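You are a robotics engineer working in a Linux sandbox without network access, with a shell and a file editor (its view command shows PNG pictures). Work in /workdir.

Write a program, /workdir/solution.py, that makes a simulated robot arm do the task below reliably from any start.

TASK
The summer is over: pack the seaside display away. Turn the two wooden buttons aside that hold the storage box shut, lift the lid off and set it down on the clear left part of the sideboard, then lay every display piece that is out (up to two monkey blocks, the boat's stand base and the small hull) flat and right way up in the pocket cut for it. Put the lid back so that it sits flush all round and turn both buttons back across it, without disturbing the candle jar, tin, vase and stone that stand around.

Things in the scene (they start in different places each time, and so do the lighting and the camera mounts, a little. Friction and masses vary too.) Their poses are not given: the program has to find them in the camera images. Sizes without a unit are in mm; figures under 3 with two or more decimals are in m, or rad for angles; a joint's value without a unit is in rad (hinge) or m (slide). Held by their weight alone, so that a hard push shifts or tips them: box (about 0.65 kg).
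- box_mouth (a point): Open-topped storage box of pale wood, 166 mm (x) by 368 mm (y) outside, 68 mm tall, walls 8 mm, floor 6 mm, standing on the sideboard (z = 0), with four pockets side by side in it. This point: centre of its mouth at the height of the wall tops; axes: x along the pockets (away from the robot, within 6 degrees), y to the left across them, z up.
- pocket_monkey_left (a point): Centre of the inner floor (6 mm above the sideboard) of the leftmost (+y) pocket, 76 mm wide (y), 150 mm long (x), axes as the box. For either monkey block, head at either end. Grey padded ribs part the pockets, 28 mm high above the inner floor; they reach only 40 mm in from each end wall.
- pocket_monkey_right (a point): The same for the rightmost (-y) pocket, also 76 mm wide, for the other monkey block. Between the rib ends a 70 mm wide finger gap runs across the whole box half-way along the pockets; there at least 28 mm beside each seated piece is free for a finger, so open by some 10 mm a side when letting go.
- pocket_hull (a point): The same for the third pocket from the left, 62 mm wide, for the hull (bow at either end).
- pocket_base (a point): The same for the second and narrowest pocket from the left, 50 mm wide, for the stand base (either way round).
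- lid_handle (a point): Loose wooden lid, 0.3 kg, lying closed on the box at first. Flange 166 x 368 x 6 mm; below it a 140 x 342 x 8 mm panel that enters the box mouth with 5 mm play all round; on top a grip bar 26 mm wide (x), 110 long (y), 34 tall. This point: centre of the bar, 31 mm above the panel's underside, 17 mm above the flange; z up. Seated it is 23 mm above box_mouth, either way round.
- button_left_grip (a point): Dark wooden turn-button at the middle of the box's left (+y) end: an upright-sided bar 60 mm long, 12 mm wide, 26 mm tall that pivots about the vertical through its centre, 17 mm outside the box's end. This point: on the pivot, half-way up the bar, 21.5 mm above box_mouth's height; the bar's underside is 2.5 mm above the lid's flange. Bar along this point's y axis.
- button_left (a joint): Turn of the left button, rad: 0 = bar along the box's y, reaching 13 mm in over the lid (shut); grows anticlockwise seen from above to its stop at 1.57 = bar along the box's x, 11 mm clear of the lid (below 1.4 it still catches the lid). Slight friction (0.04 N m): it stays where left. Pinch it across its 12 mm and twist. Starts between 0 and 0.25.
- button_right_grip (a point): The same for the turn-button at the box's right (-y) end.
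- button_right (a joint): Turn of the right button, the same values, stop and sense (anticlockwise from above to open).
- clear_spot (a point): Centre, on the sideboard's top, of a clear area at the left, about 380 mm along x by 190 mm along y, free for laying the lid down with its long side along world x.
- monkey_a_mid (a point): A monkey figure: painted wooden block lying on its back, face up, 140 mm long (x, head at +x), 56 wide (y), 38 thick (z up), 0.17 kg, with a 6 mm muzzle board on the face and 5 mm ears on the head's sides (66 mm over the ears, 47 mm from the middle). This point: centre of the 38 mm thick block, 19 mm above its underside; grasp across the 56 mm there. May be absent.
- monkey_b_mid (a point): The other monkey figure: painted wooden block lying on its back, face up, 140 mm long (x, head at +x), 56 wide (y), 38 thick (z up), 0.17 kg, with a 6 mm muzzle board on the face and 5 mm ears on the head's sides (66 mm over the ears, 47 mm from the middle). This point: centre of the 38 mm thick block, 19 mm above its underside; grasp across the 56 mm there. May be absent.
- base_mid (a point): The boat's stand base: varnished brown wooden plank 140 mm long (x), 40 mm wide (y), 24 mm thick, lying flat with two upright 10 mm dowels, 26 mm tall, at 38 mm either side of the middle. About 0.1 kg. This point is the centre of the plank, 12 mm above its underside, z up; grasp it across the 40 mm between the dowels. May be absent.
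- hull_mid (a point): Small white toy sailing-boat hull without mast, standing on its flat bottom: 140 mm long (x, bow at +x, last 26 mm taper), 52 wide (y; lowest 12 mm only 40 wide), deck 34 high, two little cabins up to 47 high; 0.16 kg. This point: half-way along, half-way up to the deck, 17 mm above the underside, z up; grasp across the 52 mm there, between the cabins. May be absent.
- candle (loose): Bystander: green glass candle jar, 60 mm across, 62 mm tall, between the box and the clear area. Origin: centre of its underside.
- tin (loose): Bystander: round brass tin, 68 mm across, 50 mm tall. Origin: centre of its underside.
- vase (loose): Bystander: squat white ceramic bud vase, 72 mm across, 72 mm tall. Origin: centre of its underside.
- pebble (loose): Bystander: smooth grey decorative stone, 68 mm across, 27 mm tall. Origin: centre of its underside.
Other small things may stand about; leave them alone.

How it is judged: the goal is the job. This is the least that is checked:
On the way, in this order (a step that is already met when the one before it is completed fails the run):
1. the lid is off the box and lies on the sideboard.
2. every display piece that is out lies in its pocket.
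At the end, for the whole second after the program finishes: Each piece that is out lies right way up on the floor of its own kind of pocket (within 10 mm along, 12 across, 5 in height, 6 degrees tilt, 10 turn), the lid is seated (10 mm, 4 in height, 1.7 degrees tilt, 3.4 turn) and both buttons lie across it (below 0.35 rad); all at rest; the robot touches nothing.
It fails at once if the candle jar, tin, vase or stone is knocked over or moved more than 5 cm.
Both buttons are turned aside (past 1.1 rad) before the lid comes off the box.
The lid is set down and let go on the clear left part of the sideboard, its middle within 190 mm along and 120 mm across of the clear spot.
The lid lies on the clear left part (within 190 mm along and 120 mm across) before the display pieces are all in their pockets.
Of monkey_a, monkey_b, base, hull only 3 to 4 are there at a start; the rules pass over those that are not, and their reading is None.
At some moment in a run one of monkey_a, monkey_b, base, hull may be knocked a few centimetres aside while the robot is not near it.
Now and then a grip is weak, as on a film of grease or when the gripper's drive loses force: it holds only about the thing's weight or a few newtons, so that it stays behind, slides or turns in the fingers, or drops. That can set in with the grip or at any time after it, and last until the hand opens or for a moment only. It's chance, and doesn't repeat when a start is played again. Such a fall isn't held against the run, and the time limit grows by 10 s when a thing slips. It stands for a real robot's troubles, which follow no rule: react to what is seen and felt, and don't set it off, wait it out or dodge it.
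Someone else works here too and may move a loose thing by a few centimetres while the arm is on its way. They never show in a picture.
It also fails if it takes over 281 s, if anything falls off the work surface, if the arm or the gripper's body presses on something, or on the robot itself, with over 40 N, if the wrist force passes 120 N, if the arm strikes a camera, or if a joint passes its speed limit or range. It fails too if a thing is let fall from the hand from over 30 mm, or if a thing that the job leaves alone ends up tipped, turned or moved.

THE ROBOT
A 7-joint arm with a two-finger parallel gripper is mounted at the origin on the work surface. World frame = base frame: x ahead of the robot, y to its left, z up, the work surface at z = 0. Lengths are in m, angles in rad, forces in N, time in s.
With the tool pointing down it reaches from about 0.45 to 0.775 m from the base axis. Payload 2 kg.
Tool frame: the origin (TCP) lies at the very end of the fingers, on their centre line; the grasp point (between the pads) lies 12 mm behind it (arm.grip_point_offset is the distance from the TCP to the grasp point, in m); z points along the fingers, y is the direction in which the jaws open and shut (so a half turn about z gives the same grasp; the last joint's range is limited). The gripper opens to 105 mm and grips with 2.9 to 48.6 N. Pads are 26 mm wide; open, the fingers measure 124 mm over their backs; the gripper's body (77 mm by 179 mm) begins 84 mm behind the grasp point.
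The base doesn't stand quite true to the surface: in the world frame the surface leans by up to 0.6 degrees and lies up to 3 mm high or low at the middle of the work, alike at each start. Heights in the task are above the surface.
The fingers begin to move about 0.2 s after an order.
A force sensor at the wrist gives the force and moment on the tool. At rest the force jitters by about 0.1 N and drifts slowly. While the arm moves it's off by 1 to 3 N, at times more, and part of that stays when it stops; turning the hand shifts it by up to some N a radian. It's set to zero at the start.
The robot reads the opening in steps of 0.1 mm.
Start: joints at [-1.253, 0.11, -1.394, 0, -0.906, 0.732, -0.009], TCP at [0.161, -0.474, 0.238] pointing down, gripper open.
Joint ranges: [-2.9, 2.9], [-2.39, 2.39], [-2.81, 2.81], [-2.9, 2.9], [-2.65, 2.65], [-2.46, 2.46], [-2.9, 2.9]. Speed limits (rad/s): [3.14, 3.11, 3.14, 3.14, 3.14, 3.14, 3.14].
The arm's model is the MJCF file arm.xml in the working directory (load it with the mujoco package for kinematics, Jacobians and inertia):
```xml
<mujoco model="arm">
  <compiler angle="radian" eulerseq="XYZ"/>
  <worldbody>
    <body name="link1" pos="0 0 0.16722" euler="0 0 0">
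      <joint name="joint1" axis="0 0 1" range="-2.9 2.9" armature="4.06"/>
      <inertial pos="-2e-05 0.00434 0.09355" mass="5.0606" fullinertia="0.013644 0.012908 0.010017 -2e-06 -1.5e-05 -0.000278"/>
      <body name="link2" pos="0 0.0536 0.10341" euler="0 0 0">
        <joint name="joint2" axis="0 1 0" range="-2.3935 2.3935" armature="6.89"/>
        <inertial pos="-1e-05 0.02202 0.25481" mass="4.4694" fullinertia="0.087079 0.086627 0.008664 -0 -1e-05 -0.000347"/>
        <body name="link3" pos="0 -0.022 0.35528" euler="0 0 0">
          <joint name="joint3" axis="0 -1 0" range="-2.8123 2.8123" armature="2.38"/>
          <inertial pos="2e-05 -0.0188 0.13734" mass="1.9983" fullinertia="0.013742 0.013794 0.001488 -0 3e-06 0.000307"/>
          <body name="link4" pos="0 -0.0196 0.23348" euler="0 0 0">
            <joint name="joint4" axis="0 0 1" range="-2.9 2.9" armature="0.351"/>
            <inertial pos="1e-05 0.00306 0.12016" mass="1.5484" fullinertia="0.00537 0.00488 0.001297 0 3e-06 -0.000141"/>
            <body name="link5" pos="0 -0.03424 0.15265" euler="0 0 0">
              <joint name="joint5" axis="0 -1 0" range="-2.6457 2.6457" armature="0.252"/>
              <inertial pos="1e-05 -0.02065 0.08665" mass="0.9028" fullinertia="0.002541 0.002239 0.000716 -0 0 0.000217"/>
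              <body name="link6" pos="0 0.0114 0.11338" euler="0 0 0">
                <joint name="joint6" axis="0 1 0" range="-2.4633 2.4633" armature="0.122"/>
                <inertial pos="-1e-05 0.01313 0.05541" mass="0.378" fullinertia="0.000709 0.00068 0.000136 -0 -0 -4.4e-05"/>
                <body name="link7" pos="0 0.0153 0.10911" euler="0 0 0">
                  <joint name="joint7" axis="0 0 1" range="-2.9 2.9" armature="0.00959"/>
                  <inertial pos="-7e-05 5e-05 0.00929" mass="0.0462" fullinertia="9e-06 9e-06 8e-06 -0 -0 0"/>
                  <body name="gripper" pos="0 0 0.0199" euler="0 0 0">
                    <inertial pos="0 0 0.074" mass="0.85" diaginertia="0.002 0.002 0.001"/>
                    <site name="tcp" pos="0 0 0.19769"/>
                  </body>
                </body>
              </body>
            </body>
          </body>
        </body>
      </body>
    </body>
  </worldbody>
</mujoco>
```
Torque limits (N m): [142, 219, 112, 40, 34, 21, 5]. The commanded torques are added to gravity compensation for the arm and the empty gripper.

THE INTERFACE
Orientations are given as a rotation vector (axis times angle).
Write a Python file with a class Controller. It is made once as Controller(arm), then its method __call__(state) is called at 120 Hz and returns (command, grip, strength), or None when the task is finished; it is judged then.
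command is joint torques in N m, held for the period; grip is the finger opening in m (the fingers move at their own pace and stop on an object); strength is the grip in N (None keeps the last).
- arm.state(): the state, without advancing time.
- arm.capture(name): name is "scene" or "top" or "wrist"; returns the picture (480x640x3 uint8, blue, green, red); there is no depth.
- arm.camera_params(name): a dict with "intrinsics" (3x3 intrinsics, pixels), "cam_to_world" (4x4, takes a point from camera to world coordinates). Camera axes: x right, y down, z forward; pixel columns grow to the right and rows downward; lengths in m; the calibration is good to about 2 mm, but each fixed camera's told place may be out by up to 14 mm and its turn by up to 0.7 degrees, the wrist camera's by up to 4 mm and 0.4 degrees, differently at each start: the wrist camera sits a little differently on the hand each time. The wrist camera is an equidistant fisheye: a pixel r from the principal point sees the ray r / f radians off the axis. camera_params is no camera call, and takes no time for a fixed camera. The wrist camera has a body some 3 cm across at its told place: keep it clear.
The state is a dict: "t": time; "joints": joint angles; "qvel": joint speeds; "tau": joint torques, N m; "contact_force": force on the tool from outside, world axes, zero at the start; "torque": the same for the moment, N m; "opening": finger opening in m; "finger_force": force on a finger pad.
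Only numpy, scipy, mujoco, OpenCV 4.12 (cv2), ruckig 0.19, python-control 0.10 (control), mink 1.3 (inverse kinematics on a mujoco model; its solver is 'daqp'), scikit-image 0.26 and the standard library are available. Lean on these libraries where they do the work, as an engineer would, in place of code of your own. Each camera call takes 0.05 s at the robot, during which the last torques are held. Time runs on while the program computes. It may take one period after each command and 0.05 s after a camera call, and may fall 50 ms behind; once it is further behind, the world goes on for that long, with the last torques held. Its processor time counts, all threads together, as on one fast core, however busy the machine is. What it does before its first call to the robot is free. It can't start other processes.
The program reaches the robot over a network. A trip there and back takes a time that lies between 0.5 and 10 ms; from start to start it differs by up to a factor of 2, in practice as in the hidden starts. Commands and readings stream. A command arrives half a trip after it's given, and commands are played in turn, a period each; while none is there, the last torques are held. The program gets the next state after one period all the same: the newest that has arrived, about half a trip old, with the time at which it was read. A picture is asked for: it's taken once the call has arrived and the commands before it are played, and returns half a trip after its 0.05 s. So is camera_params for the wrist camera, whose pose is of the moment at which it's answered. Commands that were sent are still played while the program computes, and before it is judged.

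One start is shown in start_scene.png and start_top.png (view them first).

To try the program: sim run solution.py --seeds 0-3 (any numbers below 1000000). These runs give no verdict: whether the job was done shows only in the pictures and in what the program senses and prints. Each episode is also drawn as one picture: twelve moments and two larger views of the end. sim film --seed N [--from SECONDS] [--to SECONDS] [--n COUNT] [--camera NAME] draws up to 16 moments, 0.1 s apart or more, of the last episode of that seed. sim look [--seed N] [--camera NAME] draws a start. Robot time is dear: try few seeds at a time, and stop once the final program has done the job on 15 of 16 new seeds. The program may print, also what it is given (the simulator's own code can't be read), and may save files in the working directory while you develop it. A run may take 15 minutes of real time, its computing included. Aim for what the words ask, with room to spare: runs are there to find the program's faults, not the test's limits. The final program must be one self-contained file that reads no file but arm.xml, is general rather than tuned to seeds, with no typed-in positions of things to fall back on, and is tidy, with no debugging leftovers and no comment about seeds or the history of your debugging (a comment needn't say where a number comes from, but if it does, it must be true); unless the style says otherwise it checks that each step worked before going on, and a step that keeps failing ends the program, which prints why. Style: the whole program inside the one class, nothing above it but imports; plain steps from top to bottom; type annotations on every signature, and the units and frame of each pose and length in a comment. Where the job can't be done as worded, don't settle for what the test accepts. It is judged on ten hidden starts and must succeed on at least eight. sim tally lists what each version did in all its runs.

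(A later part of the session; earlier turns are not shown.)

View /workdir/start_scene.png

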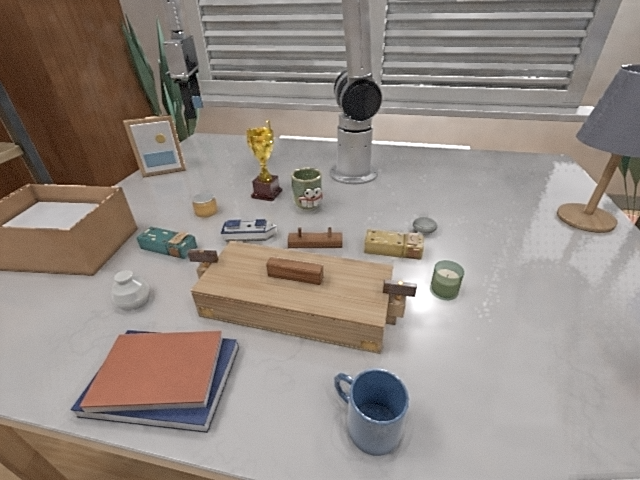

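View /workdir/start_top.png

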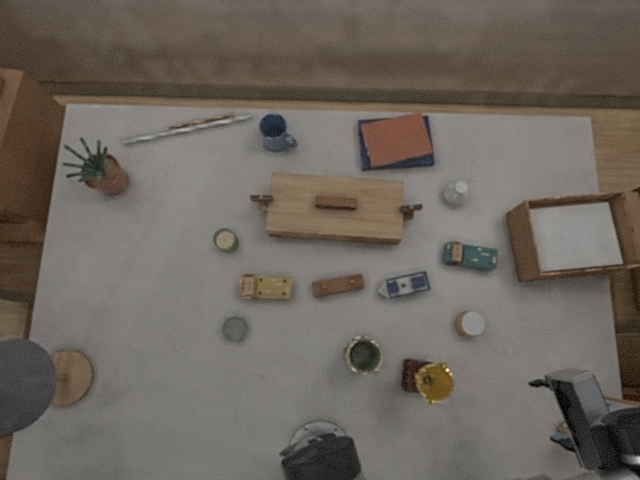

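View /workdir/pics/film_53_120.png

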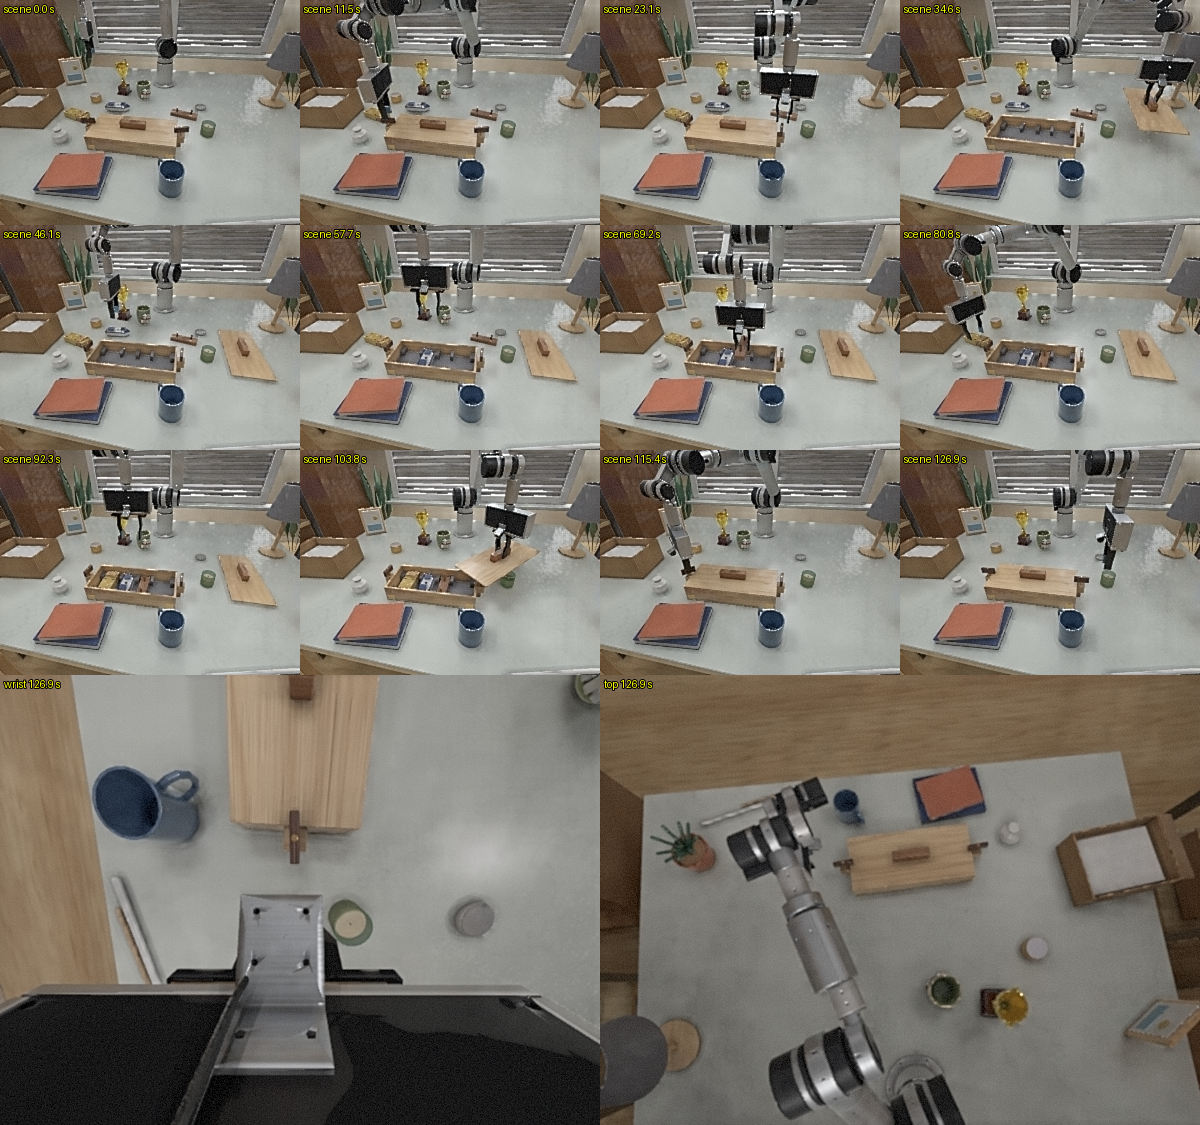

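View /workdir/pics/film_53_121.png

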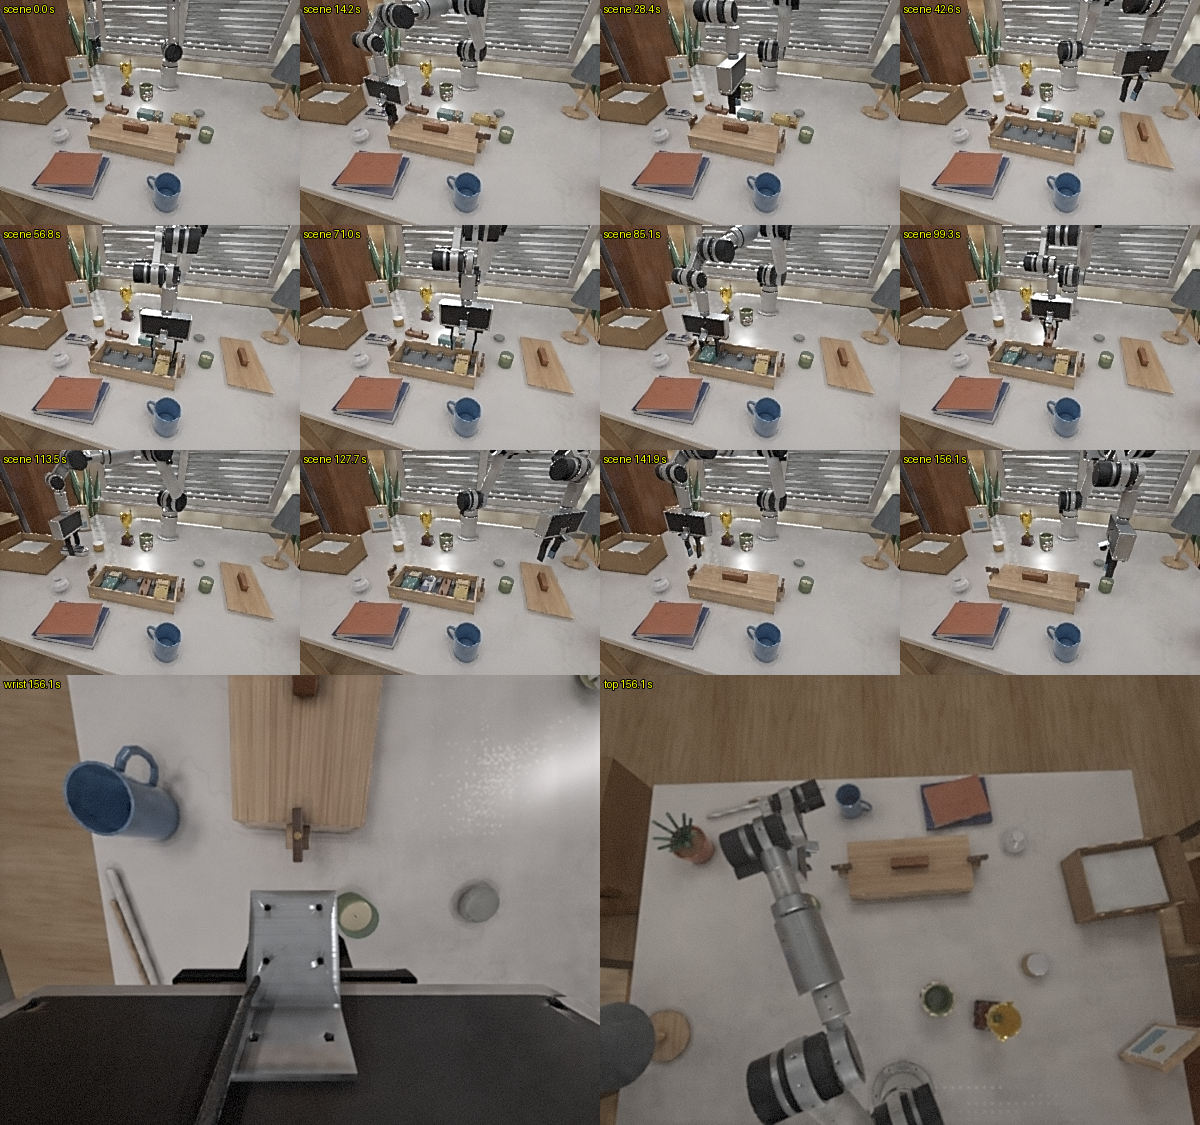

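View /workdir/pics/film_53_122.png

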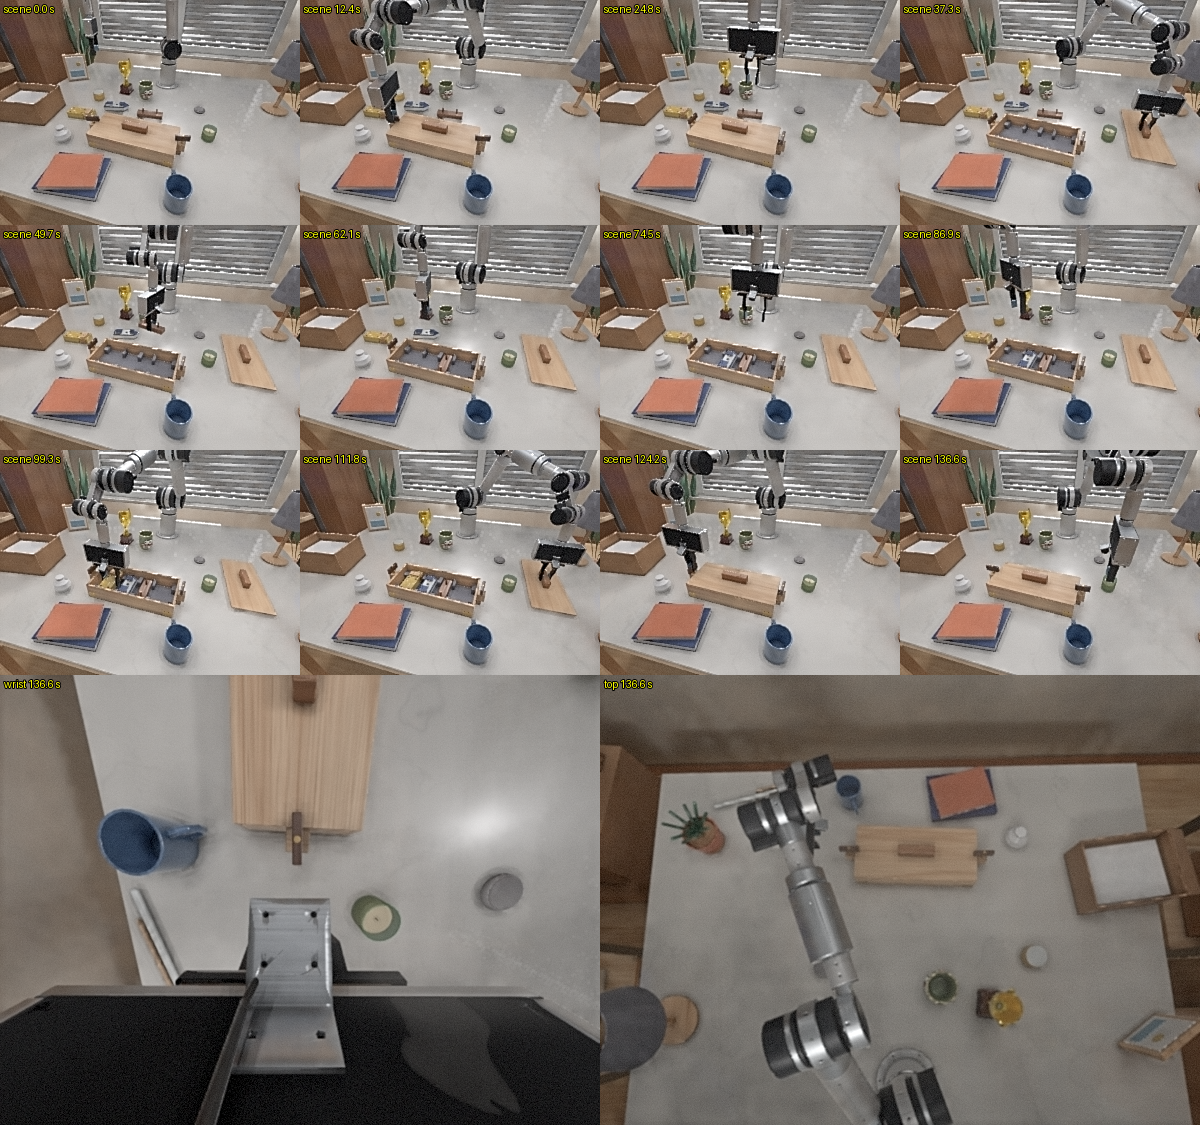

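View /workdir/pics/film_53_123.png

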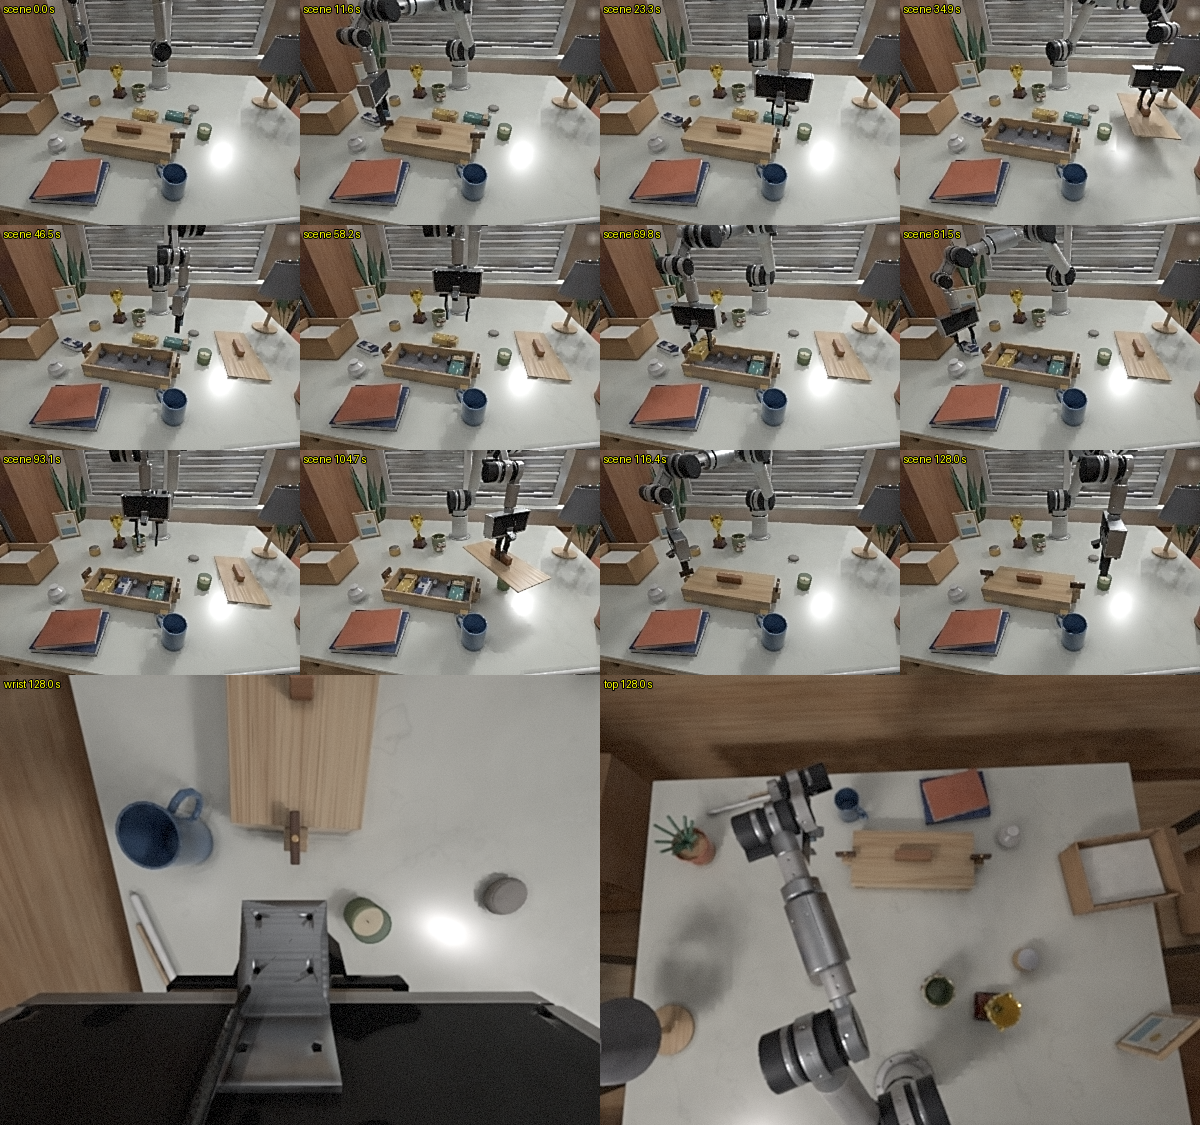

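```bash
cd /workdir && sim run solution.py --seeds 124-127; sim tally | tail -1
```

```text
seed 124: ran (118.58 s, 5.26 s of it while the program computed)
  peaks (forces smoothed over 0.04 s; joint_speed as a share of its limit): {'wrist_N': 9.28, 'joint_speed': 0.57}; upsets: ['hull knocked at 25.6 s']
  printed:
    Gave up after 117 s: the pieces do not stay in their pockets.
seed 125: ran (143.32 s, 2.67 s of it while the program computed)
  peaks (forces smoothed over 0.04 s; joint_speed as a share of its limit): {'wrist_N': 8.74, 'joint_speed': 0.57}; upsets: ['monkey_a was moved 32 mm at 6.6 s']
  printed:
    Packed away and buttoned shut after 142 s.
seed 126: ran (155.67 s, 3.15 s of it while the program computed)
  peaks (forces smoothed over 0.04 s; joint_speed as a share of its limit): {'wrist_N': 8.13, 'joint_speed': 0.58}; upsets: ['monkey_a was moved 18 mm at 16.1 s', 'monkey_a knocked at 23.7 s']
  printed:
    Packed away and buttoned shut after 154 s.
seed 127: ran (153.97 s, 3.5 s of it while the program computed)
  peaks (forces smoothed over 0.04 s; joint_speed as a share of its limit): {'wrist_N': 8.2, 'joint_speed': 0.57}; upsets: ['hull knocked at 29.6 s']
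  printed:
    Packed away and buttoned shut after 153 s.
seed 124 drawn, picture: /workdir/pics/film_57_124.png
seed 125 drawn, picture: /workdir/pics/film_57_125.png
seed 126 drawn, picture: /workdir/pics/film_57_126.png
seed 127 drawn, picture: /workdir/pics/film_57_127.png
4 run
version 16, solution.py as it stands: 17 runs, on seeds 110,112-127; peak wrist force 10 N, highest fall 0 mm, largest shift of a thing to be left alone 0 mm
```

View /workdir/pics/film_57_124.png

View /workdir/pics/film_57_125.png

View /workdir/pics/film_57_126.png

View /workdir/pics/film_57_127.png

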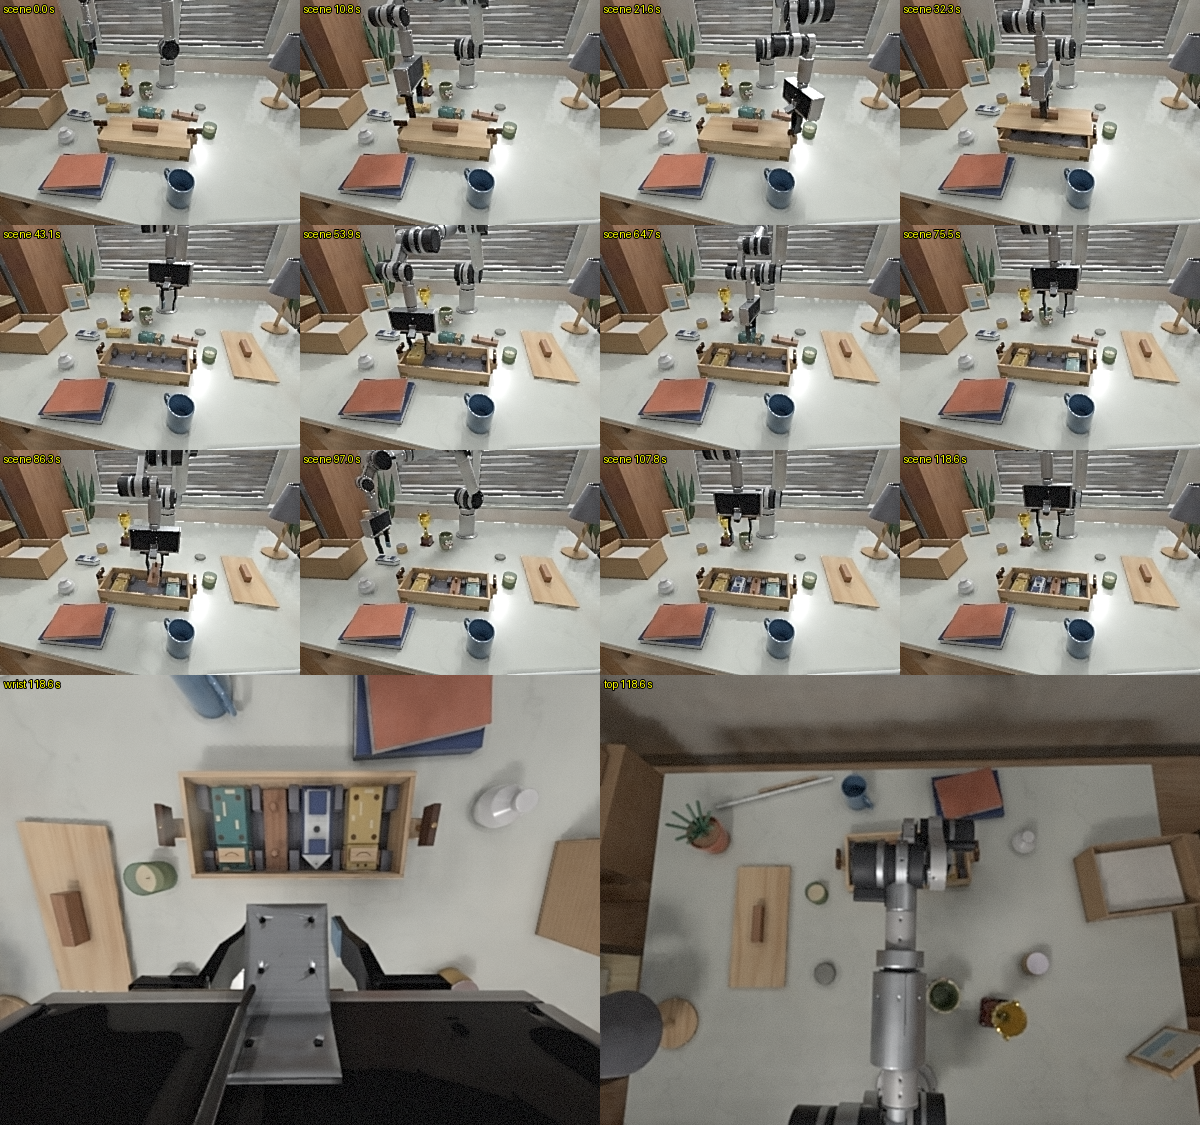

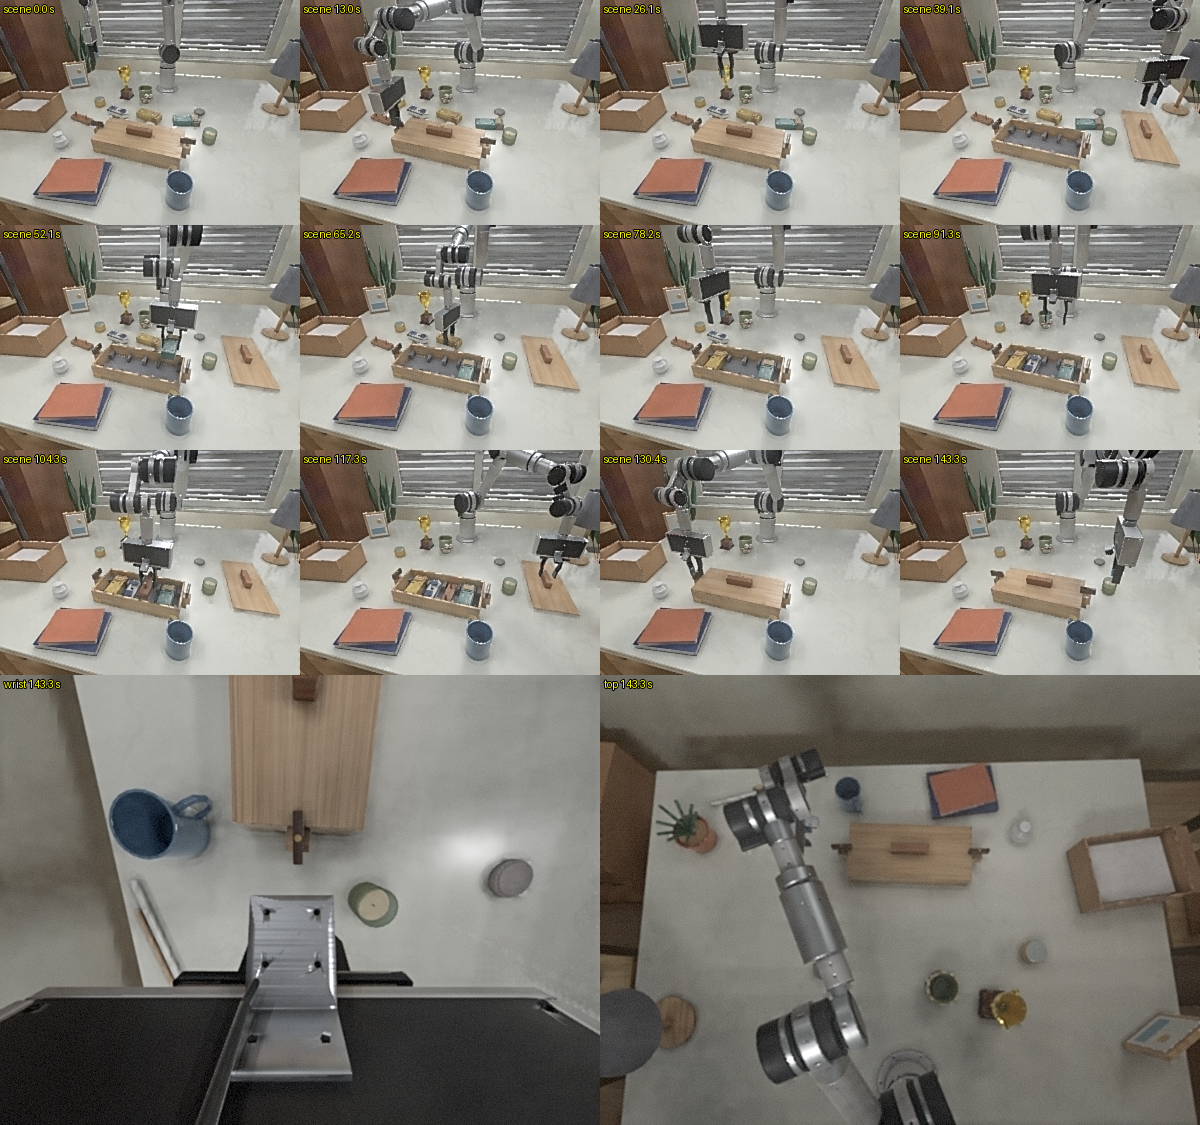

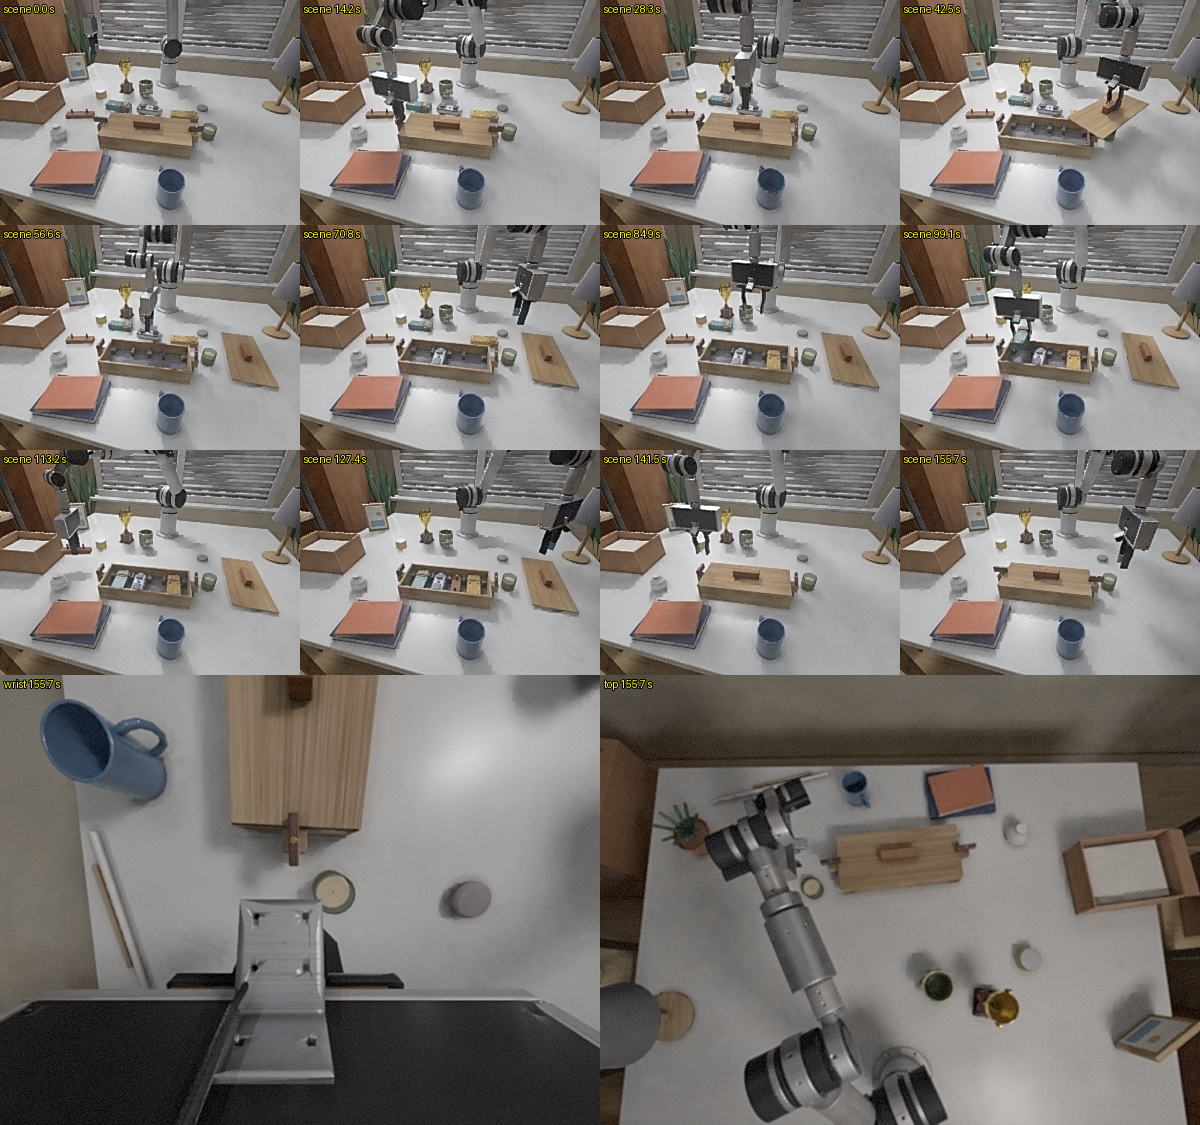

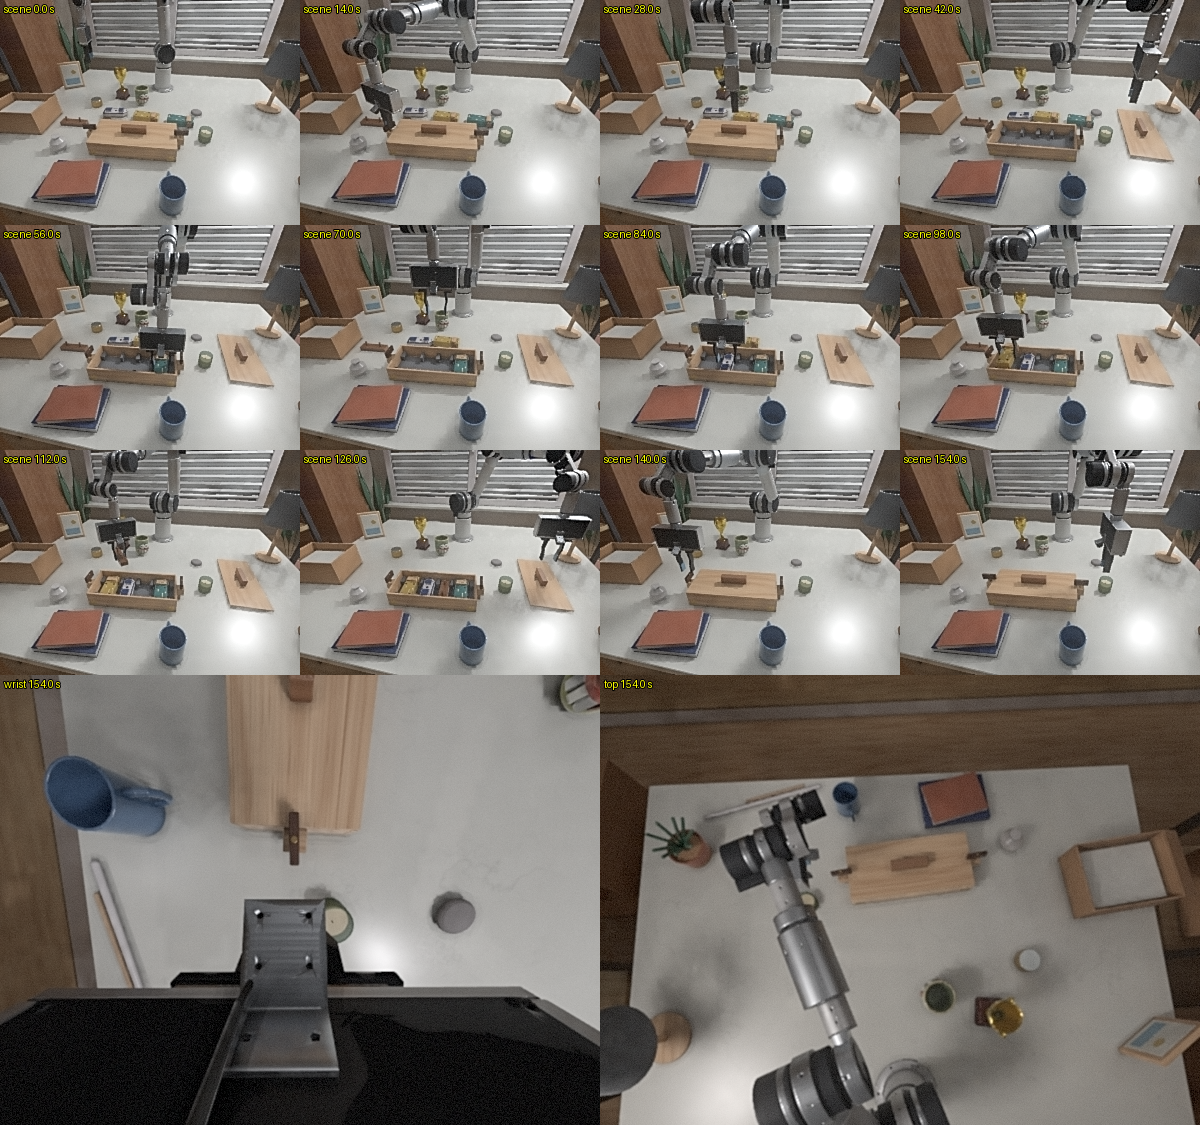

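```bash
cd /workdir && sim film --seed 124 --from 108 --to 118.5 --n 16 --camera wrist; sim film --seed 124 --from 117.3 --to 117.5 --n 1 --camera wrist; md5sum solution.py; grep -n "note(\"inspect\|note(\"  *insp" dev/src.py; grep -h -i "inspect" data/old/*.txt | cut -c1-120
```

```text
picture: /workdir/pics/part_10_124.png
picture: /workdir/pics/part_11_124.png
1a603b39a0fc88158826279c2b4f66d5  solution.py
248:            self.note("inspect", piece.name, quality, self.in_box(piece.pose))
181.4 #69 inspect yellow monkey 0.96 [-0.0 117.9 6.0|-179.9 0.0 0.0]
181.4 #69 inspect base 0.75 [0.3 40.3 6.0|179.9 0.0 0.0]
181.4 #69 inspect hull 0.99 [-0.1 -33.8 6.0|-179.9 0.0 0.0]
92.3 #41 inspect teal monkey 0.90 [-0.4 117.3 6.0|180.0 0.0 0.0]
92.3 #41 inspect yellow monkey 0.97 [-0.0 -118.0 6.0|-179.9 0.0 0.0]
92.3 #41 inspect base 0.88 [0.0 40.1 6.0|179.6 0.0 0.0]
190.5 #80 inspect teal monkey 0.92 [0.4 -117.2 6.0|179.7 0.0 0.0]
190.5 #80 inspect yellow monkey 0.95 [0.0 121.7 6.0|-179.1 0.0 0.0]
190.5 #80 inspect base 0.90 [-3.0 44.1 6.0|-1.7 0.0 0.0]
190.5 #80 inspect hull 0.99 [2.1 -29.7 6.0|179.1 0.0 0.0]
94.4 #41 inspect teal monkey 0.97 [-0.3 -117.3 6.0|179.9 0.0 0.0]
94.4 #41 inspect base 0.91 [-0.3 40.3 6.0|180.0 0.0 0.0]
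94.4 #41 inspect hull 1.00 [-0.4 -34.0 6.0|-179.9 0.0 0.0]
90.3 #40 inspect teal monkey 0.96 [-0.1 -118.0 6.0|-180.0 0.0 -0.0]
90.3 #40 inspect yellow monkey 0.98 [-0.2 117.4 6.0|179.9 0.0 0.0]
90.3 #40 inspect hull 0.93 [-0.1 -34.1 6.0|-179.9 0.0 0.0]
157.4 #71 inspect teal monkey 0.79 [-3.1 119.9 6.0|-179.5 0.0 0.0]
157.4 #71 inspect yellow monkey 0.99 [-0.4 -117.7 6.0|-179.6 0.0 0.0]
157.4 #71 inspect base 0.83 [2.6 45.4 6.0|-179.2 0.0 0.0]
157.4 #71 inspect hull 0.93 [-0.1 -34.3 6.0|-179.9 0.0 0.0]
91.5 #40 inspect teal monkey 0.96 [-0.0 -117.2 6.0|179.8 0.0 0.0]
91.5 #40 inspect yellow monkey 0.96 [-0.1 117.9 6.0|-179.8 0.0 0.0]
91.5 #40 inspect hull 0.94 [0.0 -34.3 6.0|-179.9 0.0 0.0]
109.3 #49 inspect teal monkey 0.94 [0.2 117.6 6.0|-179.8 0.0 0.0]
109.3 #49 inspect yellow monkey 0.98 [-0.2 -117.8 6.0|-179.9 0.0 0.0]
109.3 #49 inspect base 0.99 [-0.2 40.0 6.0|179.8 0.0 0.0]
109.3 #49 inspect hull 0.99 [0.2 -34.1 6.0|-179.9 0.0 0.0]
```

View /workdir/pics/part_10_124.png

View /workdir/pics/part_11_124.png

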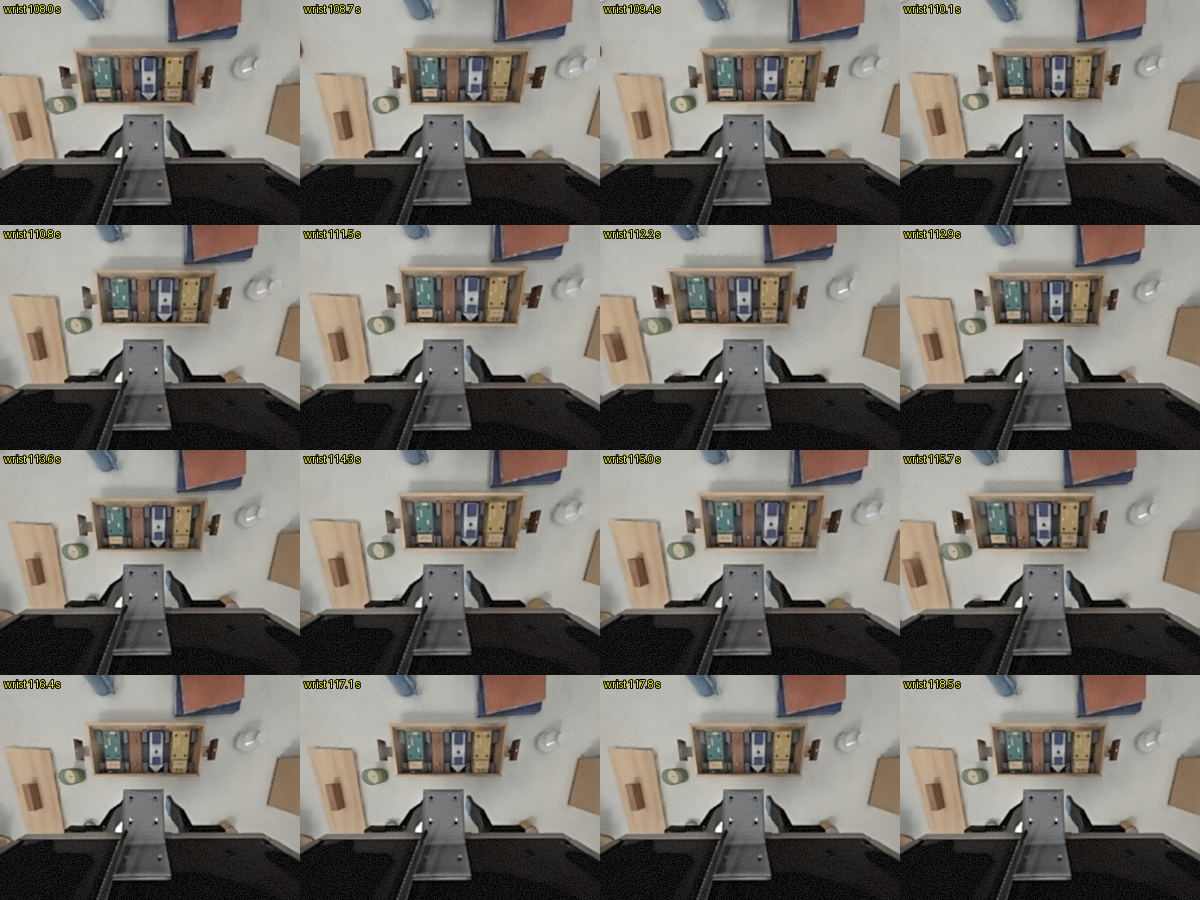

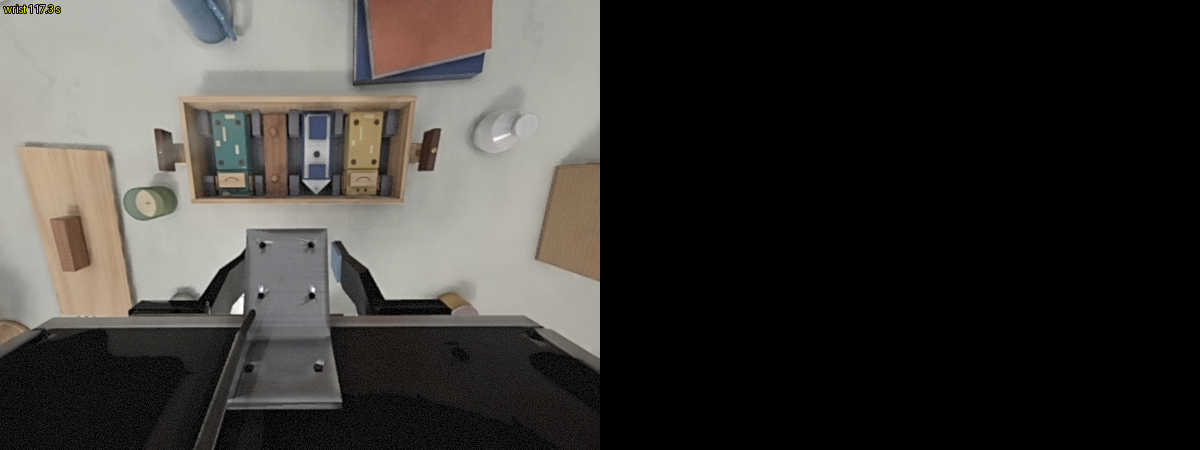

